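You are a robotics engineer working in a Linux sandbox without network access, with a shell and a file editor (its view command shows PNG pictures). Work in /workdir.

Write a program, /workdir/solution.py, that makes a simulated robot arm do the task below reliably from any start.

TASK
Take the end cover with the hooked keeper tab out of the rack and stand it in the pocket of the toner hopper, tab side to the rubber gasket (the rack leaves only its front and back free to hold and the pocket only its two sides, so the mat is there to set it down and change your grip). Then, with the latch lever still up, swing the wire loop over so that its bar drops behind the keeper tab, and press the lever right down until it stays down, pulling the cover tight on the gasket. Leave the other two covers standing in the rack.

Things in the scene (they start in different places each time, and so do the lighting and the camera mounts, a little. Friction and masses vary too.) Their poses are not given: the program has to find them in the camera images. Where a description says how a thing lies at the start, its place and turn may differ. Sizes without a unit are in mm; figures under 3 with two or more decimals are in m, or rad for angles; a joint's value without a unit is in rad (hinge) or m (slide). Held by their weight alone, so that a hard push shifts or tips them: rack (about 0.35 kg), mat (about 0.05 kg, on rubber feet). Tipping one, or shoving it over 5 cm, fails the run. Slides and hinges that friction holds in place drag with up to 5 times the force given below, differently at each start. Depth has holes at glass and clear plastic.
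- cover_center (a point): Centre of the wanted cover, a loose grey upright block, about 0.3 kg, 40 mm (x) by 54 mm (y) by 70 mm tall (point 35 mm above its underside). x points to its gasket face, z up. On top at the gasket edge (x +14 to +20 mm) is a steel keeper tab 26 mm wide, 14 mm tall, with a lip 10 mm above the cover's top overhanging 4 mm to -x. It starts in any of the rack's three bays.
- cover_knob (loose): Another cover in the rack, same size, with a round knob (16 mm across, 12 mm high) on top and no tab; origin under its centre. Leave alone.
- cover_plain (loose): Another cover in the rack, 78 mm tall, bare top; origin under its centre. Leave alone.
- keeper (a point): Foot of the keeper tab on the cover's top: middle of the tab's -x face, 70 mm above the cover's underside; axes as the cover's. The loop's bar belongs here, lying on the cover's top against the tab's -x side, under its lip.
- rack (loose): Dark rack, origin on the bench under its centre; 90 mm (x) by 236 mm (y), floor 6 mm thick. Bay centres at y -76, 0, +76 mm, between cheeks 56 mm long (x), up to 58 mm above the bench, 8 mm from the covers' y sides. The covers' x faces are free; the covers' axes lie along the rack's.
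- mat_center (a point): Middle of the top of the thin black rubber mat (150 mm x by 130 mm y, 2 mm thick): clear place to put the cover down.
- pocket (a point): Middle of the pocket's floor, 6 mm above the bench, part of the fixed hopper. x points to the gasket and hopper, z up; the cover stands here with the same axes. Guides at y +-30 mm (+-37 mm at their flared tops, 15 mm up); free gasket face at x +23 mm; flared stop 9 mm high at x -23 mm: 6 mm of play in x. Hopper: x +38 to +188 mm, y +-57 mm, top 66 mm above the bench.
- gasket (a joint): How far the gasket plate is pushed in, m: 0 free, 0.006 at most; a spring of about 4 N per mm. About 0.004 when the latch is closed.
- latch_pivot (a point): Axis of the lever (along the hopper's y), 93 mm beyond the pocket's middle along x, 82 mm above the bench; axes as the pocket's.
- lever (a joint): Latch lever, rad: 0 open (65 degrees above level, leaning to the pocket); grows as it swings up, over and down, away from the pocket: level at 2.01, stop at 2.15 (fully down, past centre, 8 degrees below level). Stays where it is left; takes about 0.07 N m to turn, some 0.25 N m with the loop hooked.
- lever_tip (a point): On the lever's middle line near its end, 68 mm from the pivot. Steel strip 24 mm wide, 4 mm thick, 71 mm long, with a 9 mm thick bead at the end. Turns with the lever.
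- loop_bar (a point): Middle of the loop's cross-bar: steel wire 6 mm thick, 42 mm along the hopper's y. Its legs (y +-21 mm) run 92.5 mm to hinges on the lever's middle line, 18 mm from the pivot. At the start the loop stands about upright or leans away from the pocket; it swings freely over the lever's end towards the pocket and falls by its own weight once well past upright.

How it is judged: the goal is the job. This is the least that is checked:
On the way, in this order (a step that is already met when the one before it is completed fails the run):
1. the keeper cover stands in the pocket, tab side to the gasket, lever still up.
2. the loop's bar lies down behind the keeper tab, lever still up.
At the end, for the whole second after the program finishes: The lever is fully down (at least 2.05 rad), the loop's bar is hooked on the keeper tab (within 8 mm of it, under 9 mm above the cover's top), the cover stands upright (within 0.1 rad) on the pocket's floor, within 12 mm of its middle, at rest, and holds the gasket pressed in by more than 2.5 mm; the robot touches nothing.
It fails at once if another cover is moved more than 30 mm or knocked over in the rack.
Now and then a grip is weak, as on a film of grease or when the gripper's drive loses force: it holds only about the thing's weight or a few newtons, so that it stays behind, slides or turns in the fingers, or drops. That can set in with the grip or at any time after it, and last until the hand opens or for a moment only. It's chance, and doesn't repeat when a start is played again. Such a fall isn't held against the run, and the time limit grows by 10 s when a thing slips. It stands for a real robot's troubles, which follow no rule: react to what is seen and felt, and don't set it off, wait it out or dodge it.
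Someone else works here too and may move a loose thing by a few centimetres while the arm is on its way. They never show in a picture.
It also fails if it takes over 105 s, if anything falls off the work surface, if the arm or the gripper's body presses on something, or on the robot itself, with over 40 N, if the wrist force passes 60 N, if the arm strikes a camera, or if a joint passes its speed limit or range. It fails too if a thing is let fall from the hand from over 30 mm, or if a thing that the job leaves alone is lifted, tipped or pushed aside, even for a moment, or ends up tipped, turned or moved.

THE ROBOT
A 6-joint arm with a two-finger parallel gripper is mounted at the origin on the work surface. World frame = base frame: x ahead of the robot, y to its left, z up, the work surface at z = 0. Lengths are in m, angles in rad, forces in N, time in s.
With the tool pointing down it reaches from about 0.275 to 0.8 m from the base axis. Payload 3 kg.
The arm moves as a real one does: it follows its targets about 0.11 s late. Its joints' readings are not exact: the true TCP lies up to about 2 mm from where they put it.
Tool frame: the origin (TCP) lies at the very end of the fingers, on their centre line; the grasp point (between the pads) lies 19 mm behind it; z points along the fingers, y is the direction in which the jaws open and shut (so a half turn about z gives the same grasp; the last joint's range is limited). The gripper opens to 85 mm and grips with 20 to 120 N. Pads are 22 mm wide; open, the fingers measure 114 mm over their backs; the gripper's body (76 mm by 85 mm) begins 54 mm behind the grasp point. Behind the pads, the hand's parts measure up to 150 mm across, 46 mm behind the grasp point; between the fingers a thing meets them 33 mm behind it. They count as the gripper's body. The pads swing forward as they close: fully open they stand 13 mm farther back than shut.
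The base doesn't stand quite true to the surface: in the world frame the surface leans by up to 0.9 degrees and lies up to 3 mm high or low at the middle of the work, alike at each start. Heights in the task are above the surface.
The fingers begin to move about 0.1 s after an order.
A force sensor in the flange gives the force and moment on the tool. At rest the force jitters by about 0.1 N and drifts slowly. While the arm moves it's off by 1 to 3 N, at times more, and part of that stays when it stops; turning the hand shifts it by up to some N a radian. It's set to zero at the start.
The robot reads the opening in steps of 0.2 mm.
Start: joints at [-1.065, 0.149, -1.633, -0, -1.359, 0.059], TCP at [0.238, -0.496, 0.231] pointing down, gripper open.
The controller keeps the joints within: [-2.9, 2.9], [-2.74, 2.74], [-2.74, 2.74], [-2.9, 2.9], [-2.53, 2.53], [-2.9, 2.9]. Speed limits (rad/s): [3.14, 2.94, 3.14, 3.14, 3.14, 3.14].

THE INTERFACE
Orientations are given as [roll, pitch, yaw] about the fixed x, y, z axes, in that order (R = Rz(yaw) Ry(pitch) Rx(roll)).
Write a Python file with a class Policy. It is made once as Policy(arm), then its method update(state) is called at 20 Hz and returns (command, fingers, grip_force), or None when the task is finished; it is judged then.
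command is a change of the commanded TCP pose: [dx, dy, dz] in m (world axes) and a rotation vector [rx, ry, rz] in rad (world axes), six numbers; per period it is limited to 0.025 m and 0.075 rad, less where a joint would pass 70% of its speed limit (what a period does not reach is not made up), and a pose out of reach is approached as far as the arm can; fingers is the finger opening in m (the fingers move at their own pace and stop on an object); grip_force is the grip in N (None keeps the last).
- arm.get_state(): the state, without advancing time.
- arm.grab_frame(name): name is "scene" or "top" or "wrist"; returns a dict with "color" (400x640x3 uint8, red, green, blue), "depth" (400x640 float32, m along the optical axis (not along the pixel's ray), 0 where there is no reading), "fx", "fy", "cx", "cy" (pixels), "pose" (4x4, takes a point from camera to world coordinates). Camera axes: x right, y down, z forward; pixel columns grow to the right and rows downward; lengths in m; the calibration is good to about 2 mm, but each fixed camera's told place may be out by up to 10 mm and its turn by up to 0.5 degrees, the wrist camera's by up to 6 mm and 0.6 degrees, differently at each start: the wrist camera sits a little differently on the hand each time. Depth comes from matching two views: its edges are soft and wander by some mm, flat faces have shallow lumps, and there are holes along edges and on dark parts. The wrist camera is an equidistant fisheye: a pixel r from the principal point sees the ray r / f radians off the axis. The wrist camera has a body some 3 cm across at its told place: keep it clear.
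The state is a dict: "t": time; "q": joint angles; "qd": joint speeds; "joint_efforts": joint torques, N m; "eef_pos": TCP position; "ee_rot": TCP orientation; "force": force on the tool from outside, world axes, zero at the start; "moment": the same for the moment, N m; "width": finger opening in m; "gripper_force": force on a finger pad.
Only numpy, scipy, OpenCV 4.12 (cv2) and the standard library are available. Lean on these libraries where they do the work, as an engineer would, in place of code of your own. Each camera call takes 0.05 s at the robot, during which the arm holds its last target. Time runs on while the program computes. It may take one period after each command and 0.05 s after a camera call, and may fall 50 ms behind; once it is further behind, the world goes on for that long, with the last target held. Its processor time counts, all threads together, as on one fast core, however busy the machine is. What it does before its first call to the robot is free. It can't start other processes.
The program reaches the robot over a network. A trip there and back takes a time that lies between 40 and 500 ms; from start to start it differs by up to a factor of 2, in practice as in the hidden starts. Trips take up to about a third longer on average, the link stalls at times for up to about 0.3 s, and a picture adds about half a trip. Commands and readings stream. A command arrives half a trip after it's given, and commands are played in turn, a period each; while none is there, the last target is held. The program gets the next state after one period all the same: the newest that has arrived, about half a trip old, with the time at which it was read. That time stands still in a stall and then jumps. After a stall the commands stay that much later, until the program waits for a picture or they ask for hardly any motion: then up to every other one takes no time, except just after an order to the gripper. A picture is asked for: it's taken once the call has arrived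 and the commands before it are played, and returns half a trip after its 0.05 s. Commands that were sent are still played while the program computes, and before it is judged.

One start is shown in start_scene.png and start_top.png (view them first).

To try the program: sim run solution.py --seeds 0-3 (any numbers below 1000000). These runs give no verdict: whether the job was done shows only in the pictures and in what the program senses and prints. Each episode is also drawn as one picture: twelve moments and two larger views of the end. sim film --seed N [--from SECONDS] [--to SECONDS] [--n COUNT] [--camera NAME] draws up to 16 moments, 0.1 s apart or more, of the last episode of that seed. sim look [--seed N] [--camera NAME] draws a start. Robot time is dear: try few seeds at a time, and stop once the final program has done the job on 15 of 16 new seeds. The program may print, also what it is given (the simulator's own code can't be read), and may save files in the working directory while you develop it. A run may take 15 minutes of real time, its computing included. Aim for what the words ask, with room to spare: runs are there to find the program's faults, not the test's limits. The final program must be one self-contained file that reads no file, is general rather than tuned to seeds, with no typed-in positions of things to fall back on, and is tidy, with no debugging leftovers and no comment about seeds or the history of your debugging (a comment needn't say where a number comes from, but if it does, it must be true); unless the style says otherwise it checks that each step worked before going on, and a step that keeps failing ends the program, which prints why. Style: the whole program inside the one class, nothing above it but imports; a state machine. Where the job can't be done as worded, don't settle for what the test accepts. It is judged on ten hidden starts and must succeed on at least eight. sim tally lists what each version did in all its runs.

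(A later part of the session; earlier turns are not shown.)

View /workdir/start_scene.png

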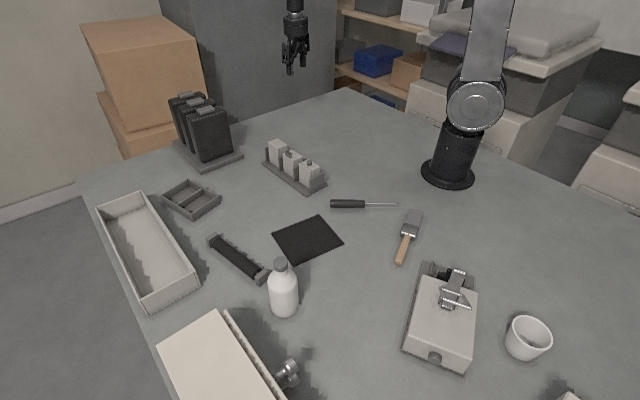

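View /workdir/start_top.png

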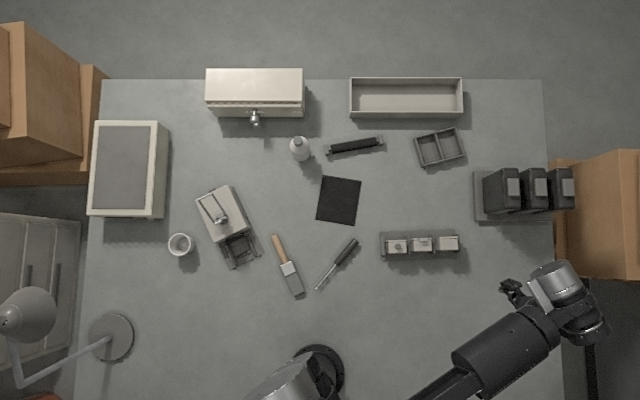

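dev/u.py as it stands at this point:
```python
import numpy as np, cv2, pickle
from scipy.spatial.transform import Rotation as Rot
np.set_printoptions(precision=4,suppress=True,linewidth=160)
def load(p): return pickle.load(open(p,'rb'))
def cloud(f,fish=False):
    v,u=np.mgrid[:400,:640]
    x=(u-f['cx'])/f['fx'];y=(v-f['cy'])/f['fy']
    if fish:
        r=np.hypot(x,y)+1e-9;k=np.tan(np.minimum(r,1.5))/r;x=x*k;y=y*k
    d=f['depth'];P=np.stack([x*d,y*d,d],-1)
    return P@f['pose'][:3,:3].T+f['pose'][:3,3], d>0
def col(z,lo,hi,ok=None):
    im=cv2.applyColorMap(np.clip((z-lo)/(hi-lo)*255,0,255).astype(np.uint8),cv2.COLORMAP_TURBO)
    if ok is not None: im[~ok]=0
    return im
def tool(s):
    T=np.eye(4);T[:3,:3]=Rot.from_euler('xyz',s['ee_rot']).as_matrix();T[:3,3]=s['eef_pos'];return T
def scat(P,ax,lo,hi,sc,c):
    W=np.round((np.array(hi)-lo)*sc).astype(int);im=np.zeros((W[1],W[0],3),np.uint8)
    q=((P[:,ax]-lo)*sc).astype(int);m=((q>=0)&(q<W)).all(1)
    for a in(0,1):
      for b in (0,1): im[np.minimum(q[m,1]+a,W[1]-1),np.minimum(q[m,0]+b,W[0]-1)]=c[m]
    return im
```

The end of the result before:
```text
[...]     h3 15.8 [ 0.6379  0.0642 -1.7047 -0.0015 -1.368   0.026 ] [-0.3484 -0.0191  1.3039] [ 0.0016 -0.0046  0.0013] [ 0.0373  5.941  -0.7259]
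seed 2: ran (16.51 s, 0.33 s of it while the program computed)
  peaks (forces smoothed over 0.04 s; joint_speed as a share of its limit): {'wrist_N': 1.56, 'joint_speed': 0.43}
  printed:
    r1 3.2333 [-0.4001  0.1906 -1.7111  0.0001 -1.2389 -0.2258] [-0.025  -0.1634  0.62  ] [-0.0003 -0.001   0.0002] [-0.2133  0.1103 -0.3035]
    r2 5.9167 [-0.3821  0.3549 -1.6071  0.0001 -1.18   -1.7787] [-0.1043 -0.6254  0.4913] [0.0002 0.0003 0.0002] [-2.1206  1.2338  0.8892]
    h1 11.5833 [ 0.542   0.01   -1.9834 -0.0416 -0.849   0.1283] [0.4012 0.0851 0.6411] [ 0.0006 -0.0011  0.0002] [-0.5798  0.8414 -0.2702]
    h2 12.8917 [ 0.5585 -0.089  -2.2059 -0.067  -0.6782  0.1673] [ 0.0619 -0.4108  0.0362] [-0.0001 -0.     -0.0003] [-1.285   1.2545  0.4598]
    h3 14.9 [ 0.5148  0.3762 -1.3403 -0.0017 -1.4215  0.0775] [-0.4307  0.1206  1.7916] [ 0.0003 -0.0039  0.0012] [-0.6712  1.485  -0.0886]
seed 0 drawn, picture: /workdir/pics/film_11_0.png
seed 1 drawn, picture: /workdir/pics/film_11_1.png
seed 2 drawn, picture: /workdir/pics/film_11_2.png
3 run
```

```bash
cd /workdir/dev; cat > v4.py <<'E'
from u import *
import sys
d=load(f'/workdir/data/view{sys.argv[1]}.pkl')
rows=[]
for n in('r1','r2','h1','h2','h3'):
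    f=d[n];P,ok=cloud(f,True);rows.append(np.hstack([f['color'][...,::-1],col(P[...,2],-.01,.12,ok)]))
cv2.imwrite('/workdir/pics/a.png',np.vstack(rows))
E
python3 v4.py 0
```

View /workdir/pics/a.png

View /workdir/pics/film_11_1.png

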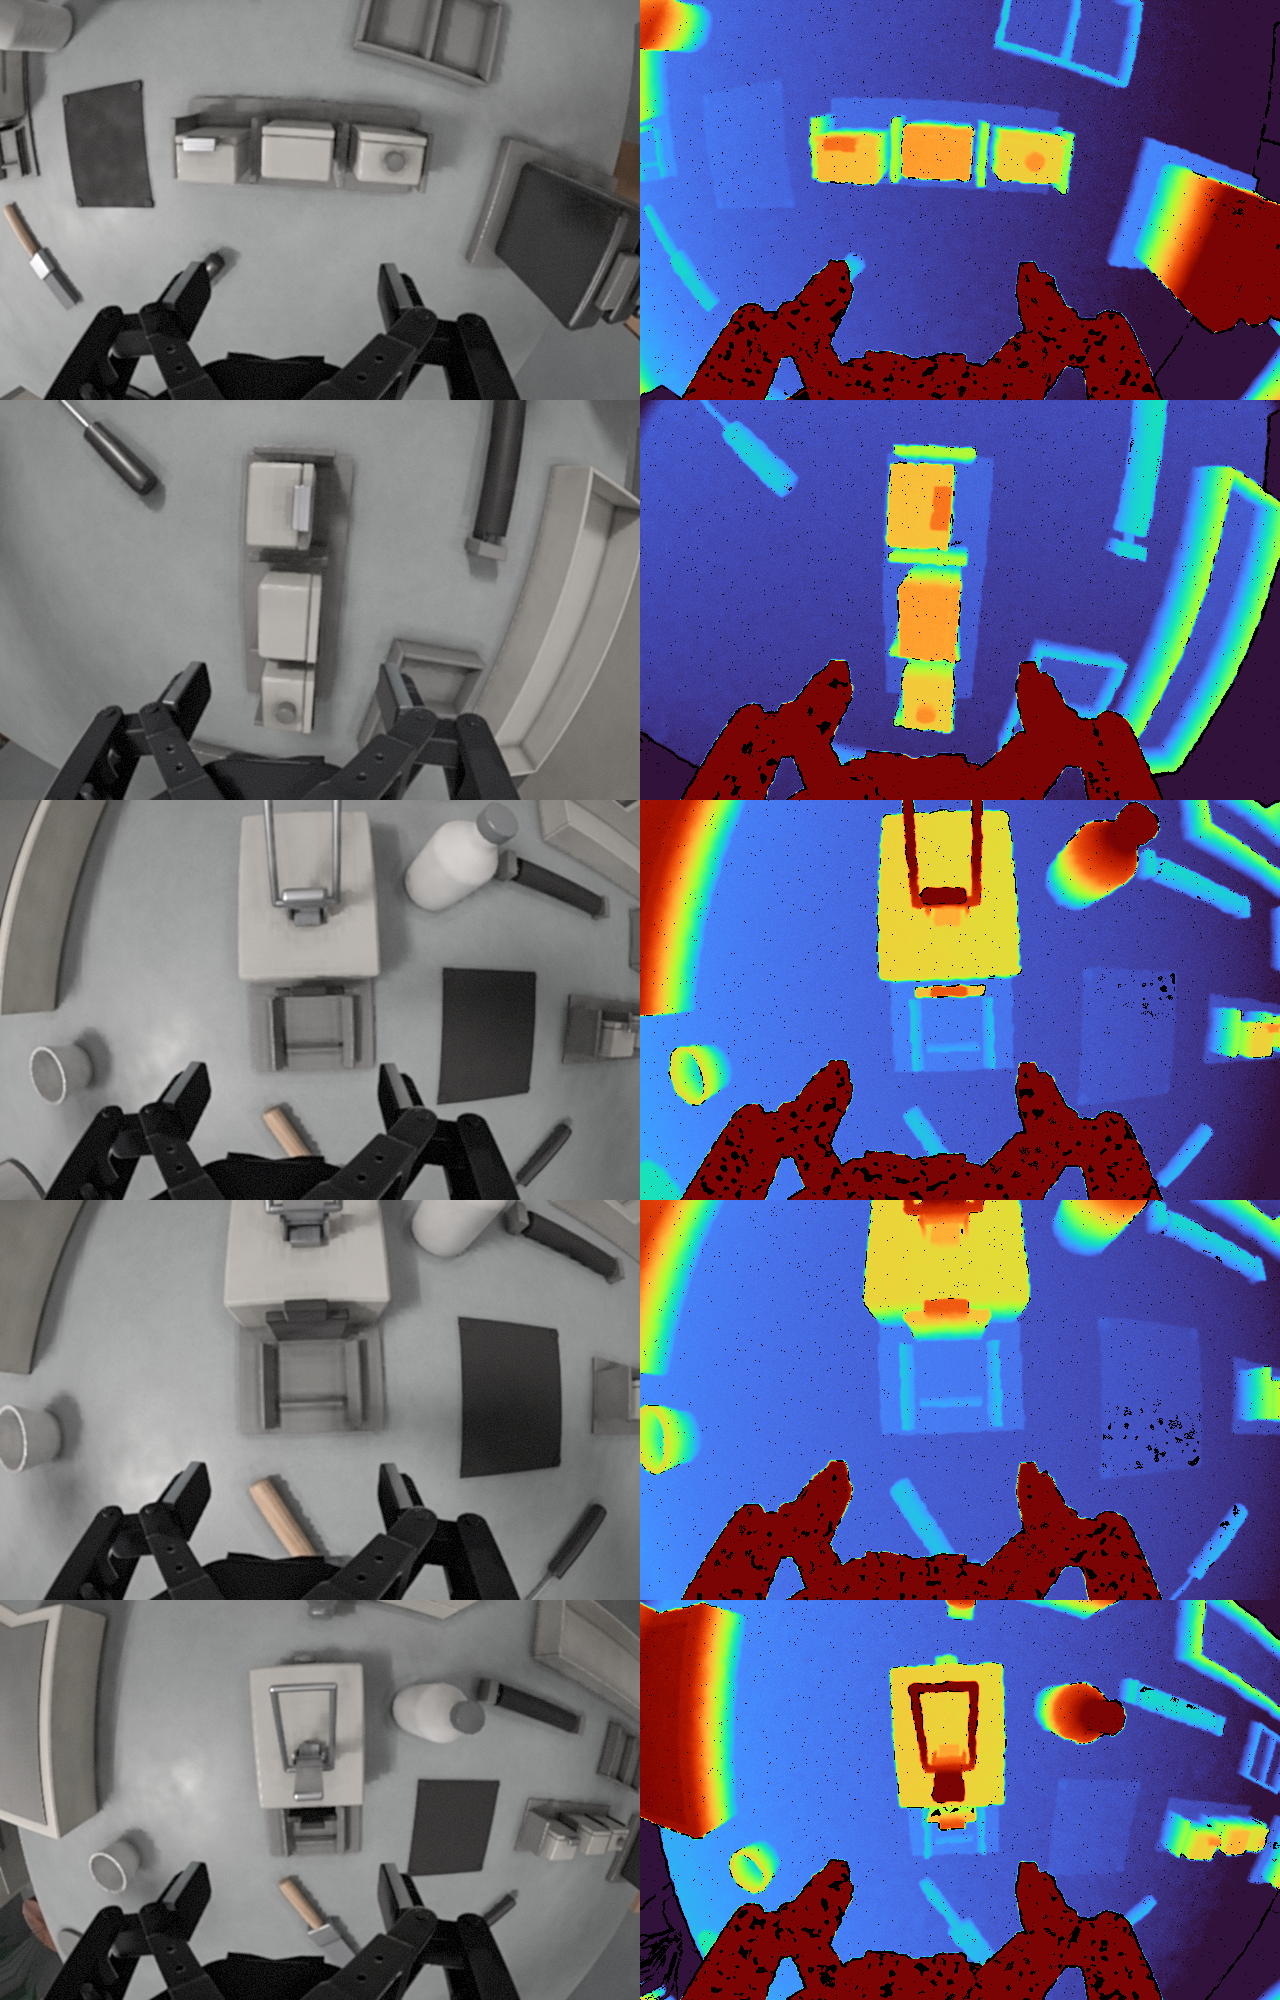

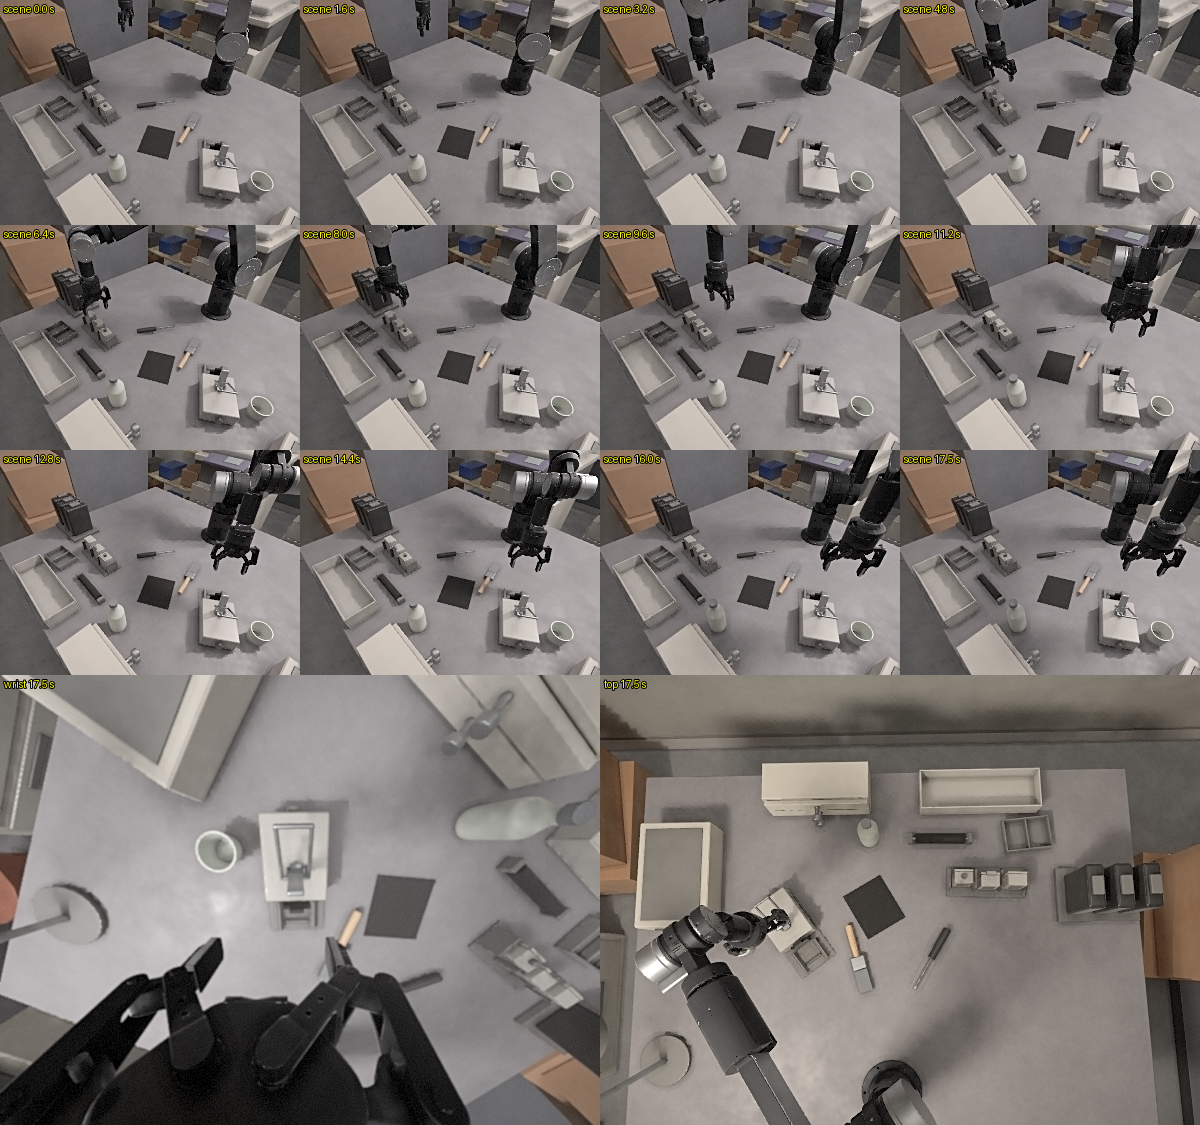

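```bash
cd /workdir/dev; cat >> u.py <<'E'
from scipy.optimize import least_squares
def clean(f):
    P,ok=cloud(f,True);c=f['pose'][:3,3]
    du=cv2.Sobel(P,-1,1,0);dv=cv2.Sobel(P,-1,0,1);n=np.cross(du,dv);r=P-c
    cs=np.abs((n*r).sum(-1))/(np.linalg.norm(n,axis=-1)*np.linalg.norm(r,axis=-1)+1e-15)
    return P,cv2.erode(ok.astype(np.uint8),np.ones((3,3)))>0,cs
def calib(f,T):
    g=dict(f);g['pose']=np.linalg.inv(T)@f['pose'];P,ok,cs=clean(g);P=P[ok&(cs>.2)]*1000
    P=P[(np.abs(P[:,0])<22)&(np.abs(np.abs(P[:,1])-45)<16)&(P[:,2]>-42)&(P[:,2]<0)]
    out=[]
    for s in(-1,1):
        Q=P[P[:,1]*s>0];x=np.percentile(Q[:,0],85);side=Q[Q[:,0]>x-1.5];inner=Q[(Q[:,0]<x-3)]
        out.append([np.median(side[:,0]),np.median(inner[:,1]) if len(inner) else np.nan,np.percentile(side[:,2],99),len(side),len(inner)])
    return np.array(out)
def sdf(P,boxes):
    b=np.array(boxes,float);q=np.abs(P[:,None]-b[:,:3])-b[:,3:]/2
    return (np.linalg.norm(np.maximum(q,0),axis=2)+np.minimum(q.max(2),0)).min(1)
E
cat > v5.py <<'E'
from u import *
for k in range(8):
    d=load(f'/workdir/data/start{k}.pkl');o=calib(d['wrist'],tool(d['state']));print(k,o.ravel().round(1),o[1,1]-o[0,1])
rows=[]
for k in range(3):
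    d=load(f'/workdir/data/view{k}.pkl');_,p,a=d['det'][0]
    for n in ('h1','h2','h3'):
        f=d[n];T=tool(f['state']);o=calib(f,T);off=o[:,:3].mean(0)-[11,0,-13]
        P,ok,cs=clean(f);P=P[ok&(cs>.25)]*1000-T[:3,:3]@off
        Q=Rot.from_euler('z',-a).apply(P-np.r_[p*1000,0]);Q=Q[(np.abs(Q[:,1])<75)&(Q[:,0]>-70)&(Q[:,0]<215)]
        S=Q[(Q[:,2]>30)&(Q[:,2]<80)&(Q[:,0]>30)&((np.abs(Q[:,1])>35)|(Q[:,0]>130))][::5]
        tr=lambda v,X:Rot.from_rotvec(v[3:]).apply(X-[100,0,66])+[100,0,66]+v[:3]
        v=least_squares(lambda v:sdf(tr(v,S),[(113,0,33,150,114,66)]),np.zeros(6),loss='soft_l1',f_scale=.7,x_scale=[1,1,1,.01,.01,.01]).x
        print(k,n,off.round(1),v[:3].round(1),np.degrees(v[3:]).round(2))
        Q=tr(v,Q)
        if k<2 and n!='h1' or k==0:
          c=col(Q[:,2],0,100)[:,0];o=np.argsort(Q[:,2]);A=scat(Q[o],[0,1],[-70,-75],[215,75],3,c[o])
          m=np.abs(Q[:,1])<28;B=scat(Q[m]*[1,1,-1],[0,2],[-70,-145],[215,5],3,col(Q[m,1],-28,28)[:,0])
          for x in range(-60,215,20): B[:,(x+70)*3]//=2;B[:,(x+70)*3]+=50;A[:,(x+70)*3]//=2
          for z in range(0,145,20): B[(145-z)*3]//=2;B[(145-z)*3]+=50
          rows.append(np.hstack([A,B]))
cv2.imwrite('/workdir/pics/a.png',np.vstack(rows[:4]))
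E
python3 v5.py
```

View /workdir/pics/a.png

```text
0 [  7.5 -40.5 -21.  335.  487.    7.8  54.6 -21.3 355.  239. ] 95.0996588719741
1 [  8.5 -46.2 -21.1 248.  647.    8.9  49.4 -20.9 373.  182. ] 95.53666971884687
2 [  6.9 -41.5 -18.2 342.  424.    6.5  53.3 -19.4 379.  251. ] 94.81810951562525
3 [ 11.1 -42.4 -22.4 271.  361.   11.2  52.7 -21.8 304.  196. ] 95.08191868861164
4 [ 11.6 -42.2 -15.2 380.  799.   12.   52.5 -15.  426.  264. ] 94.68193929657772
5 [ 15.  -41.3 -17.6 338.  618.   14.4  44.9 -15.7 432.  291. ] 86.1669286039143
6 [ 10.7 -40.4 -22.4 271.  599.   11.1  45.4 -23.8 258.  194. ] 85.78701496355055
7 [ 10.3 -44.  -20.7 248.  401.   11.1  51.4 -20.9 336.  111. ] 95.43754316092239
0 h1 [-3.3  7.  -7.8] [ 3.6 -0.5  2.6] [-1.36 -0.   -2.58]
0 h2 [-3.   6.7 -8.4] [5.3 1.  3.4] [-1.32 -0.01 -1.79]
0 h3 [-2.9  3.  -7.6] [ 2.4 -1.7  2.4] [-1.47 -0.01 -0.32]
1 h1 [-4.8  6.1 -5.1] [ 4.3 -3.1  0. ] [-0.69  0.33 -1.1 ]
1 h2 [-4.2  6.  -5.7] [ 6.2 -2.2  0.8] [-0.71  0.35 -1.27]
1 h3 [-4.2  6.4 -4.8] [ 3.1 -3.8 -0.1] [-0.7   0.33 -1.48]
2 h1 [-2.3  1.6 -7.5] [-2.6  6.   0.6] [-0.92  0.34 -1.04]
2 h2 [-1.7  1.6 -9. ] [-1.5  6.4  2.5] [-0.8   0.3  -0.99]
2 h3 [-2.   2.  -7.1] [-4.5  5.2 -0.1] [-0.92  0.28 -0.98]
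```

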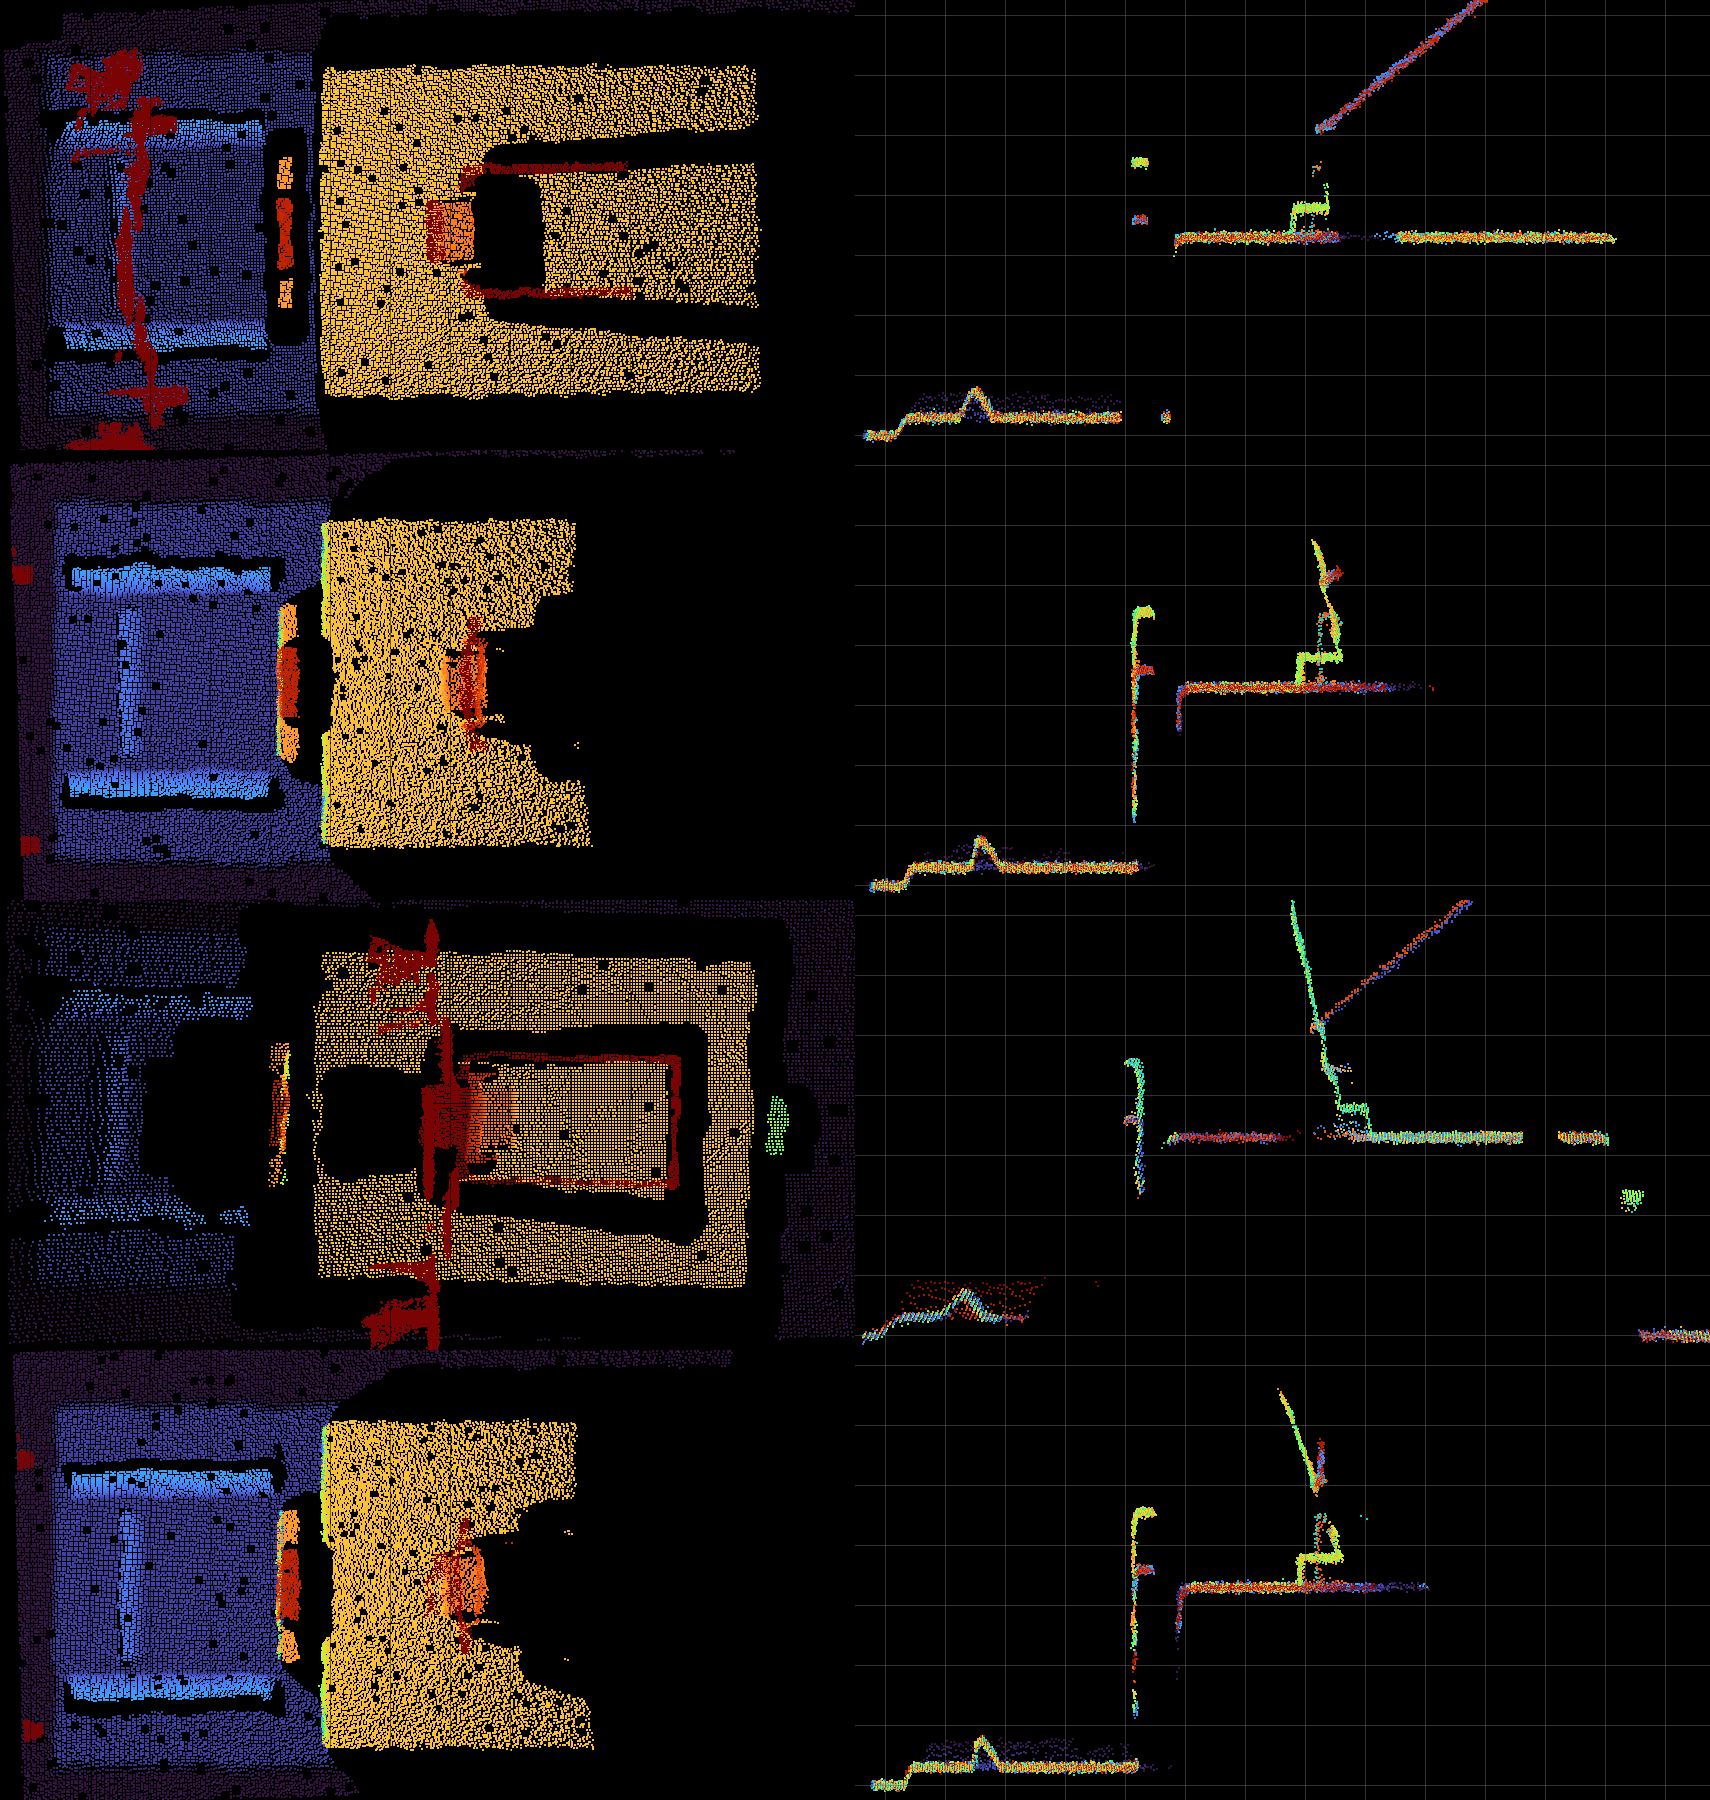

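```bash
cd /workdir/dev; cat > fk.py <<'E'
from u import *
import itertools
S=[]
for k in range(3):
    d=load(f'/workdir/data/view{k}.pkl');S+=[d['s0']]+[d[n]['state'] for n in('r1','r2','h1','h2','h3')]
def chain(q,sg):
    R=[Rot.identity()]
    for a,s,v in zip('zyyzyz',sg,q):R.append(R[-1]*Rot.from_euler(a,s*v))
    return R[1:]
best=[]
for sg in itertools.product((1,-1),repeat=6):
    E=[chain(s['q'],sg)[-1].inv()*Rot.from_euler('xyz',s['ee_rot']) for s in S]
    best.append((max((e*E[0].inv()).magnitude() for e in E),sg,E[0].as_rotvec()))
best.sort(key=lambda t:t[0]);print(best[:2]);sg=best[0][1]
A=[];b=[]
for s in S:
    R=[r.as_matrix() for r in chain(s['q'],sg)]
    A.append(np.c_[[0,0,1],R[0][:,0],R[0][:,1],R[1][:,2],R[2][:,2],R[2][:,0],R[3][:,1],R[4][:,2]]);b.append(s['eef_pos'])
A=np.vstack(A);b=np.hstack(b);x=np.linalg.lstsq(A,b,rcond=None)[0];print(x,np.abs(A@x-b).max())
d=load('/workdir/data/view0.pkl')
for n in('h3','r1'):
  P,ok,cs=clean(d[n]);P=P[ok&(cs>.2)];t=d[n]['state']['eef_pos'];P=P[np.linalg.norm(P-t-[0,0,.08],axis=1)>.12]
  H=np.zeros((30,50));ij=((P[:,:2]-[.2,-.7])/.025).astype(int);m=(ij>=0).all(1)&(ij<[30,50]).all(1);np.maximum.at(H,tuple(ij[m].T),P[m,2]*1000)
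  for r in H[::-1][3:]:print(''.join(f'{int(v):4d}' if v>12 else '   .' for v in r[::-1][(0 if n=='h3' else 16):][:34]))
  print()
E
python3 fk.py
```

```text
[(8.748495180322853e-16, (1, 1, -1, 1, -1, 1), array([0.    , 0.    , 3.1416])), (0.30288221117173353, (1, 1, -1, -1, -1, 1), array([-0.    , -0.0003, -3.1416]))]
[ 0.283  -0.      0.0181  0.3768  0.5043 -0.     -0.0504  0.3186] 5.551115123125783e-16
   .   .   .   .   .   .   .   .   .   .   .   .   .   .   .   .   .   .   .   .   .   .   .   .   .  14  55   .   .   .   .   .   .   .
   .   .   .   .   .   .   .   .   .   .   .   .   .   .   .   .   .   .   .   .   .   .   .   .   .  22  57   .   .   .   .   .   .   .
   .   .   .   .   .   .   .   .   .   .   .   .   .   .   .   .  23  48  69  99   .   .   .   .   .   .  57  55  54  55  53  53  52  50
  15  15  14  13  12  12   .   .   .   .   .   .   .   .   .   .   .   .   .   .   .   .   .   .   .   .   .   .   .   .   .   .   .   .
 116 115 112  13  13  12   .   .   .   .   .   .   . 101 105   .   .   .   .   .   .   .   .   .   .   .   .   .   .   .  15   .   .   .
 119 118 114  14  13  12  12   .   .   .   .   .   .   .   .   .   .   .   .   .   .   .  31  32  31  30  30  29  28  28  26   .   .   .
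 120 118 114  14  14  12  12   .   .   .   .   .   .  73  72  72  71   . 107 117   .   .  29  29  27  28  26  25  22  18  25   .   .   .
 118 118 113  14  13  13  13   .  12   .   .  73  74 168 167 167  71   . 118 154 152   .   .   .   .   .   .   .   .   .   .   .   .   .
 119 118 114  14  14  13  12  12   .   .   .   .  75 167  73 159  71   . 111 152 111   .   .   .   .   .   .   .   .   .   .   .   .   .
 119 119 114  14  14  12  12  12   .   .   .   .  74 146  82 138  72   .   .   .   .   .   .   .   .   .   .   .   .   .   .   .   .   .
 119 118 113  14  13  13  12  12   .   .   .   .  74 125 157 157  72  69   .   .   .   .   .   .   .   .   .   .   .   .   .   .   .   .
 119 119 114  14  13  13  13   .   .   .   .   .  73  74 157 156  72  71   .   .   .   .   .   .   .   .   .   .  54  85  85  74  79  79
 119 119 115  14  13  13  13  12   .   .   .   .  73  74  94  97  77  71   .   .   .   .   .   .   .   .   .   .  55  86  86   .  79  79
 119 119 113  14  14  13  12  12   .   .   .   .   .  28  97  96  26  16   .   .   .   .   .   .   .   .   .   .  55  73  73   .   .   .
 119 118 113  14  14  13  12  12  12   .   .   .   .  27  28  17  26  26   .   .   .   .   .   .   .   .   .   .   .   .   .   .   .   .
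 119 118 114  14  14  13  13  12  12   .   .   .   .  14  27  21  19  25   .   .   .   .   .   .   .   .   .   .   .   .   .   .   .   .
 115 115 114  15  14  13  13  12  12   .   .   .   .  14  27  12   .   .   .   .   .   .   .   .   .   .   .   .   .   .   .   .   .   .
  17  16  15  72  71  70  13  12   .  12   .   .   .   .  23   .   .   .   .   .   .   .   .   .   .   .   .   .   .  20  19   .   .   .
  16  16  73  72  57  70  13  12   .   .   .   .   .   .  27  26   .   .   .   .   .   .   .   .   .   .   .   .  20  23  19   .   .   .
  17  16  70  72  72  70  13  13   .   .   .   .   .   .  24  26  25   .   .   .   .   .   .   .   .   .   .   .  23  23   .   .   .   .
  17   .   .  70  72  14  13   .   .   .   .   .   .   .   .  25  26  25   .   .   .   .   .   .   .   .   .   .   .   .   .   .   .   .
  17   .   .  16  15  13  12   .   .   .   .   .   .   .   .   .  26  26  25   .   .   .   .   .   .   .   .   .   .   .   .   .   .   .
  17  16  15  15  14  14   .   .   .   .   .   .   .   .   .   .  25  26  24  22   .   .   .   .   .   .   .   .   .   .   .   .   .   .
  17  16  16  16  13   .   .   .   .  12   .   .   .   .   .   .   .  24  23  22   .   .   .   .   .   .   .   .   .   .   .   .   .   .
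  17   .   .   .   .   .   .   .   .  12   .   .   .   .   .   .   .   .  22  22   .   .   .   .   .   .   .   .   .   .   .   .   .   .
   .   .   .   .   .   .   .   .  12  12   .   .   .   .   .   .   .   .   .   .   .   .   .   .   .   .   .   .   .   .   .   .   .   .
   .   .   .   .   .   .   .   .   .   .   .   .   .   .   .   .   .   .   .   .   .   .   .   .   .   .   .   .   .   .   .   .   .   .

   .   .   .   .   .   .   .   .   .   .   .   .   .   .   .   .   .   .   .   .   .   .   .   .   .   .   .   .   .   .   .   .   .   .
   .   .   .   .   .   .   .   .   .   .   .   .   .   .   .   .   .   .   .   .   .   .   .   .   .   .   .   .   .   .   .   .   .   .
   .   .   .   .   .   .   .   .   .   .   .   .   .   .   .   .   .   .   .   .   .   .   .   .   .   .   .   .   .   .   .   .   .   .
   .   .   .   .   .   .   .   .   .   .   .   .   .   .   .   .   .   .   .   .   .   .   .   .   .   .   .   .   .   .   .   .   .   .
   .   .   .   .   .   .   .   .   .   .   .   .   .   .   .   .   .   .   .   .   .   .   .  23  23   .   .   .   .   .   .   .   .   .
   .   .   .   .   .   .   .   .   .   .   .   .   .   .   .   .   .   .   .   .   .  22   .  24  24   .   .   .   .   .   .   .   .   .
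   .  88  96  97  97   .   .   .   .   .   .   .   .   .   .   .   .   .  28   .   .  22   .  23  24   .   .   .   .   .   .   .   .   .
   .   .  99 105 106   .   .   .   .   .   .   .   .   .   .   .   .   .  28  28  26  25  23  24  23   .   .   .   .   .   .   .   .   .
  59   .   . 106 108   .   .   .   .   .   .   .   .   .   .   .   .   .  25  26  27  26  25  24  22   .   .   .   .   .   .   .   .   .
  58  60   .   .   .   .   .   .   .   .   .   .   .   .   .   .   .   .   .   .   .   .   .   .   .   .   .   .   .   .   .   .   .   .
  57  60   .   .   .   .   .   .   .   .   .   .   .   .   .   .   .   .  55  75  73  72   .   .   .   . 112 170 169  12   .   .   .   .
  42  61   .   .   .   .   .   .   .   .   .   .  59  91  92  77  84  83  83  85  85  73   .   .   .   . 165 172 172   .   .   .   .   .
  44  61   .   .   .   .   .   .   .   .   .   .  62  91  92  77  85  84  83  74  76  73   .   .   .   . 162 185 184 156 167   .   .   .
  28  28   .   .   .   .   .   .   .   .   .   .  60  78  77  77   .   .   .   .   .   .   .   .   .   . 161 184 184   . 180   .   .   .
  27  29  14   .   .   .   .   .   .   .   .   .   .   .   .   .   .   .   .   .   .   .   .   .   .   . 160 183 182   . 178 169 158 160
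  24  28  14   .   .   .   .   .   .   .   .   .   .   .   .   .   .   .   .   .   .   .   .   .   .   . 150 172 171 157 170 169 159 163
  15   .   .   .   .   .   .   .   .   .   .   .   .   .   .   .   .   .   .   .   .   .   .   .   .   .  14  13  12   .   .   .   .   .
   .   .   .   .   .   .   .   .   .   .   .   .   .  25  26   .   .   .   .   .   .   .   .   .   .   .   .   .   .   .   .   .   .   .
   .   .   .   .   .   .   .   .   .   .   .   .   .  27  26   .   .   .   .   .   .   .   .   .   .   .   .   .   .   .   .   .   .   .
  29   .   .   .   .   .   .   .   .   .   .   .   .   .   .   .   .   .   .   .   .   .   .   .   .   .   .   .   .   .   .   .   .   .
  29  29   .   .   .   .   .   .   .   .   .   .   .   .   .   .   .   .   .   .   .   .   .   .   .   .   .   .   .   .   .   .   .   .
  30  30  30   .   .   .   .   .   .   .   .   .   .   .   .   .   .   .   .   .   .   .   .   .   .   .   .   .   .   .   .   .   .   .
  28  29  28  27   .   .   .   .   .   .   .   .   .   .   .   .   .   .   .   .   .   .   .   .   .   .   .   .   .   .   .   .   .   .
  12  25  27  27  24   .   .   .   .   .   .   .   .   .   .   .   .   .   .   .   .   .   .   .   .   .   .   .   .   .   .   .   .   .
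   .   .  26  27   .   .   .   .   .   .   .   .   .   .   .   .   .   .   .   .   .   .   .   .   .   .   .   .   .   .   .   .   .   .
   .   .   .   .   .   .   .   .   .   .   .   .   .   .   .   .   .   .   .   .   .   .   .   .   .   .   .   .   .   .   .   .   .   .
  12  12   .   .   .   .   .   .   .   .   .   .   .   .   .   .   .   .   .   .   .   .   .   .   .   .   .   .   .   .   .   .   .   .
```

```bash
cd /workdir/dev; cat > v6.py <<'E'
from u import *
def calib2(f,T):
    g=dict(f);g['pose']=np.linalg.inv(T)@f['pose'];P,ok,cs=clean(g);P=P[ok&(cs>.2)]*1000
    P=P[(np.abs(P[:,0])<22)&(np.abs(np.abs(P[:,1])-45)<16)&(P[:,2]>-42)&(P[:,2]<0)]
    x=np.percentile(P[:,0],85);side=P[P[:,0]>x-1.5];L=P[(P[:,1]<0)&(P[:,0]<x-3)];R=side[side[:,1]>0];Ls=side[side[:,1]<0]
    return np.median(side[:,0]),np.median(L[:,1])+42.7,np.percentile(L[:,1],80)+42.7,(np.percentile(R[:,1],5)+np.percentile(Ls[:,1],95))/2,np.percentile(side[:,2],98),np.percentile(side[:,2],90),np.percentile(L[:,2],95)
for k in range(3):
    d=load(f'/workdir/data/view{k}.pkl')
    for n in('r1','r2','h1','h2','h3'):print(k,n,np.round(calib2(d[n],tool(d[n]['state'])),1))
for k in range(3):
    d=load(f'/workdir/data/view{k}.pkl')
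    for n in('r1','r2','h1','h3'):
      f=d[n];T=tool(f['state']);c=calib2(f,T);off=np.array([c[0]-11,c[3],c[4]+20])
      for lim in(0.0,.15,.3):
        P,ok,cs=clean(f);P=P[ok&(cs>lim)]*1000-T[:3,:3]@off
        o=d['det'][1 if n[0]=='r' else 0];P=P[np.linalg.norm(P[:,:2]-o[1]*1000,axis=1)<230]
        A=np.c_[P[:,:2],np.ones(len(P))];c=np.zeros(3)
        for tol in(15,4,2):
            m=np.abs(P[:,2]-A@c)<tol;c=np.linalg.lstsq(A[m],P[m,2],rcond=None)[0]
        h=P[:,2]-A@c;P[:,:2]+=h[:,None]*c[:2]
        Q=P[(h>68)&(h<95)] if n[0]=='r' else P[np.abs(h-66)<4]
        ij=(Q[:,:2]/2+[0,300]).astype(int);M=np.zeros((500,600),np.uint8);M[tuple(ij.T)]=1
        _,lab=cv2.connectedComponents(M);l=lab[tuple(ij.T)];s=''
        for i in np.unique(l):
            if (l==i).sum()<1000:continue
            (x,y),(a,b),ang=cv2.minAreaRect(Q[l==i,:2].astype(np.float32))
            if ang>45:a,b,ang=b,a,ang-90
            if a>30 and b>40:s+=f'({x:.1f},{y:.1f}) {a:.1f}x{b:.1f} {ang:.1f} | '
        print(k,n,lim,s)
E
python3 v6.py
```

```text
0 r1 [  7.8   2.4   2.8   2.5 -21.7 -23.5 -20.4]
0 r2 [  7.8   2.5   2.8   2.5 -21.3 -23.  -19.6]
0 h1 [  7.7   2.4   2.6   2.5 -21.5 -23.4 -20.3]
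0 h2 [  8.    2.3   2.6   2.1 -21.8 -23.6 -20.9]
0 h3 [  8.1   2.8   3.2   3.  -20.8 -23.6 -20.1]
1 r1 [  6.7   1.5   1.8   1.2 -19.4 -21.8 -17.5]
1 r2 [  6.7   1.4   1.7   1.3 -18.7 -21.1 -18.2]
1 h1 [  6.2   1.5   1.8   1.4 -18.4 -21.1 -17.7]
1 h2 [  6.8   1.2   1.5   1.3 -19.1 -21.8 -18.6]
1 h3 [  6.8   1.8   2.2   2.  -17.9 -20.4 -17.2]
2 r1 [  9.   -3.2  -2.9  -3.4 -21.6 -23.3 -19.8]
2 r2 [  8.9  -3.1  -2.8  -3.3 -21.2 -23.2 -19.8]
2 h1 [  8.7  -3.1  -2.8  -3.3 -20.8 -23.  -19.8]
2 h2 [  9.4  -3.3  -3.   -3.3 -22.5 -24.6 -22.3]
2 h3 [  9.   -2.7  -2.4  -2.9 -20.5 -23.5 -19.7]
0 r1 0.0 (560.6,-198.6) 40.3x57.3 6.6 | (576.0,-273.5) 44.1x57.1 6.9 | (585.6,-351.1) 40.9x58.2 4.7 | 
0 r1 0.15 (561.0,-199.9) 39.0x54.5 7.1 | (578.1,-274.2) 39.3x51.9 6.1 | (586.2,-349.8) 38.9x55.5 5.5 | 
0 r1 0.3 (561.1,-200.8) 38.5x52.5 5.9 | (578.5,-273.9) 38.4x51.2 6.4 | (586.0,-349.2) 38.7x53.8 4.5 | 
0 r2 0.0 (559.4,-203.0) 41.3x55.7 3.2 | (575.9,-280.4) 42.4x61.6 5.6 | (584.7,-354.1) 40.5x60.5 5.1 | 
0 r2 0.15 (560.1,-202.9) 38.5x52.5 5.1 | (577.2,-276.5) 38.0x53.8 6.0 | (584.6,-350.4) 37.7x53.0 5.9 | 
0 r2 0.3 (560.0,-202.5) 38.0x51.5 5.0 | (576.9,-276.1) 37.5x53.0 5.9 | (584.6,-350.4) 36.3x53.1 5.6 | 
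0 h1 0.0 (635.8,189.0) 149.3x112.8 12.5 | (666.9,198.1) 82.8x49.1 11.5 | 
0 h1 0.15 (634.8,188.4) 148.0x111.7 11.5 | (667.5,199.2) 81.8x48.5 9.6 | 
0 h1 0.3 (634.6,188.6) 146.2x111.5 12.0 | (666.9,197.4) 79.3x46.8 12.3 | 
0 h3 0.0 (634.8,190.4) 149.8x112.5 11.6 | (644.4,195.6) 70.8x47.4 10.7 | 
0 h3 0.15 (634.8,190.4) 149.8x112.3 12.1 | (644.3,196.0) 70.4x45.8 10.0 | 
0 h3 0.3 (635.3,189.9) 147.0x110.8 11.8 | (646.5,193.9) 68.4x45.6 15.0 | 
1 r1 0.0 (522.5,-324.5) 40.9x55.6 -9.6 | (531.8,-248.7) 40.0x54.4 -9.7 | (541.1,-170.2) 43.8x61.2 -8.9 | 
1 r1 0.15 (523.8,-323.3) 38.9x52.9 -10.3 | (532.4,-248.8) 38.4x52.2 -9.4 | (542.7,-174.3) 38.7x53.6 -8.6 | 
1 r1 0.3 (523.7,-322.9) 38.0x51.0 -9.7 | (532.3,-248.8) 37.5x52.1 -10.1 | (542.8,-174.9) 37.9x52.4 -9.0 | 
1 r2 0.0 (522.8,-324.6) 40.3x59.2 -8.9 | (532.0,-248.7) 41.8x56.8 -8.8 | (541.9,-173.2) 42.9x58.1 -7.8 | 
1 r2 0.15 (524.1,-321.4) 37.7x52.4 -9.4 | (533.0,-247.0) 38.8x53.6 -9.9 | (543.7,-172.9) 38.4x52.9 -8.8 | 
1 r2 0.3 (524.1,-321.2) 36.4x52.0 -9.0 | (533.4,-246.4) 37.9x52.0 -9.2 | (543.6,-172.7) 37.6x52.1 -8.5 | 
1 h1 0.0 (612.0,306.4) 149.0x112.3 25.8 | (622.0,325.4) 56.7x64.1 23.6 | 
1 h1 0.15 (611.7,306.1) 148.3x111.9 26.0 | (621.9,325.4) 56.3x63.3 24.5 | 
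1 h1 0.3 (611.7,306.0) 146.6x109.9 25.7 | (622.3,325.4) 55.2x63.2 25.0 | 
1 h3 0.0 (611.3,307.4) 148.3x113.6 26.0 | 
1 h3 0.15 (611.6,307.2) 147.9x110.9 26.6 | 
1 h3 0.3 (612.0,307.7) 145.5x111.3 26.0 | 
2 r1 0.0 (588.5,-370.3) 41.6x61.7 -4.3 | (589.4,-291.9) 40.8x53.5 -1.9 | (599.5,-216.3) 40.3x56.1 -2.3 | 
2 r1 0.15 (589.3,-366.8) 38.5x54.5 -1.6 | (590.0,-292.1) 38.4x52.1 -1.5 | (600.0,-217.2) 38.2x54.3 -1.9 | 
2 r1 0.3 (589.7,-366.7) 37.6x53.6 -1.4 | (590.3,-292.2) 37.4x50.6 -1.2 | (599.9,-217.9) 37.5x52.2 -1.2 | 
2 r2 0.0 (587.9,-369.0) 41.7x56.4 -1.1 | (589.5,-295.6) 40.3x59.0 -3.3 | (599.1,-219.3) 40.3x54.8 -2.2 | 
2 r2 0.15 (589.4,-368.1) 37.9x53.7 -3.7 | (589.7,-293.4) 37.5x54.6 -2.5 | (599.6,-218.4) 38.0x51.6 -2.3 | 
2 r2 0.3 (589.6,-367.0) 36.3x52.0 -1.8 | (589.6,-292.2) 37.1x52.2 -2.7 | (599.9,-218.3) 37.5x51.0 -2.7 | 
2 h1 0.0 (488.0,302.5) 149.1x111.9 36.2 | (515.0,322.4) 80.0x47.5 37.3 | 
2 h1 0.15 (487.6,302.2) 147.9x110.7 36.0 | (513.9,323.8) 77.4x46.7 34.0 | 
2 h1 0.3 (487.0,301.5) 145.4x109.6 36.0 | (514.2,324.1) 76.0x46.7 34.0 | 
2 h3 0.0 (486.9,303.1) 148.5x111.9 35.8 | (497.1,310.4) 72.8x46.3 37.1 | 
2 h3 0.15 (486.9,303.1) 148.4x111.8 35.7 | (496.8,310.1) 72.0x46.3 37.1 | 
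2 h3 0.3 (487.3,303.6) 147.2x110.2 36.0 | (498.0,312.4) 68.6x45.2 34.2 |
```

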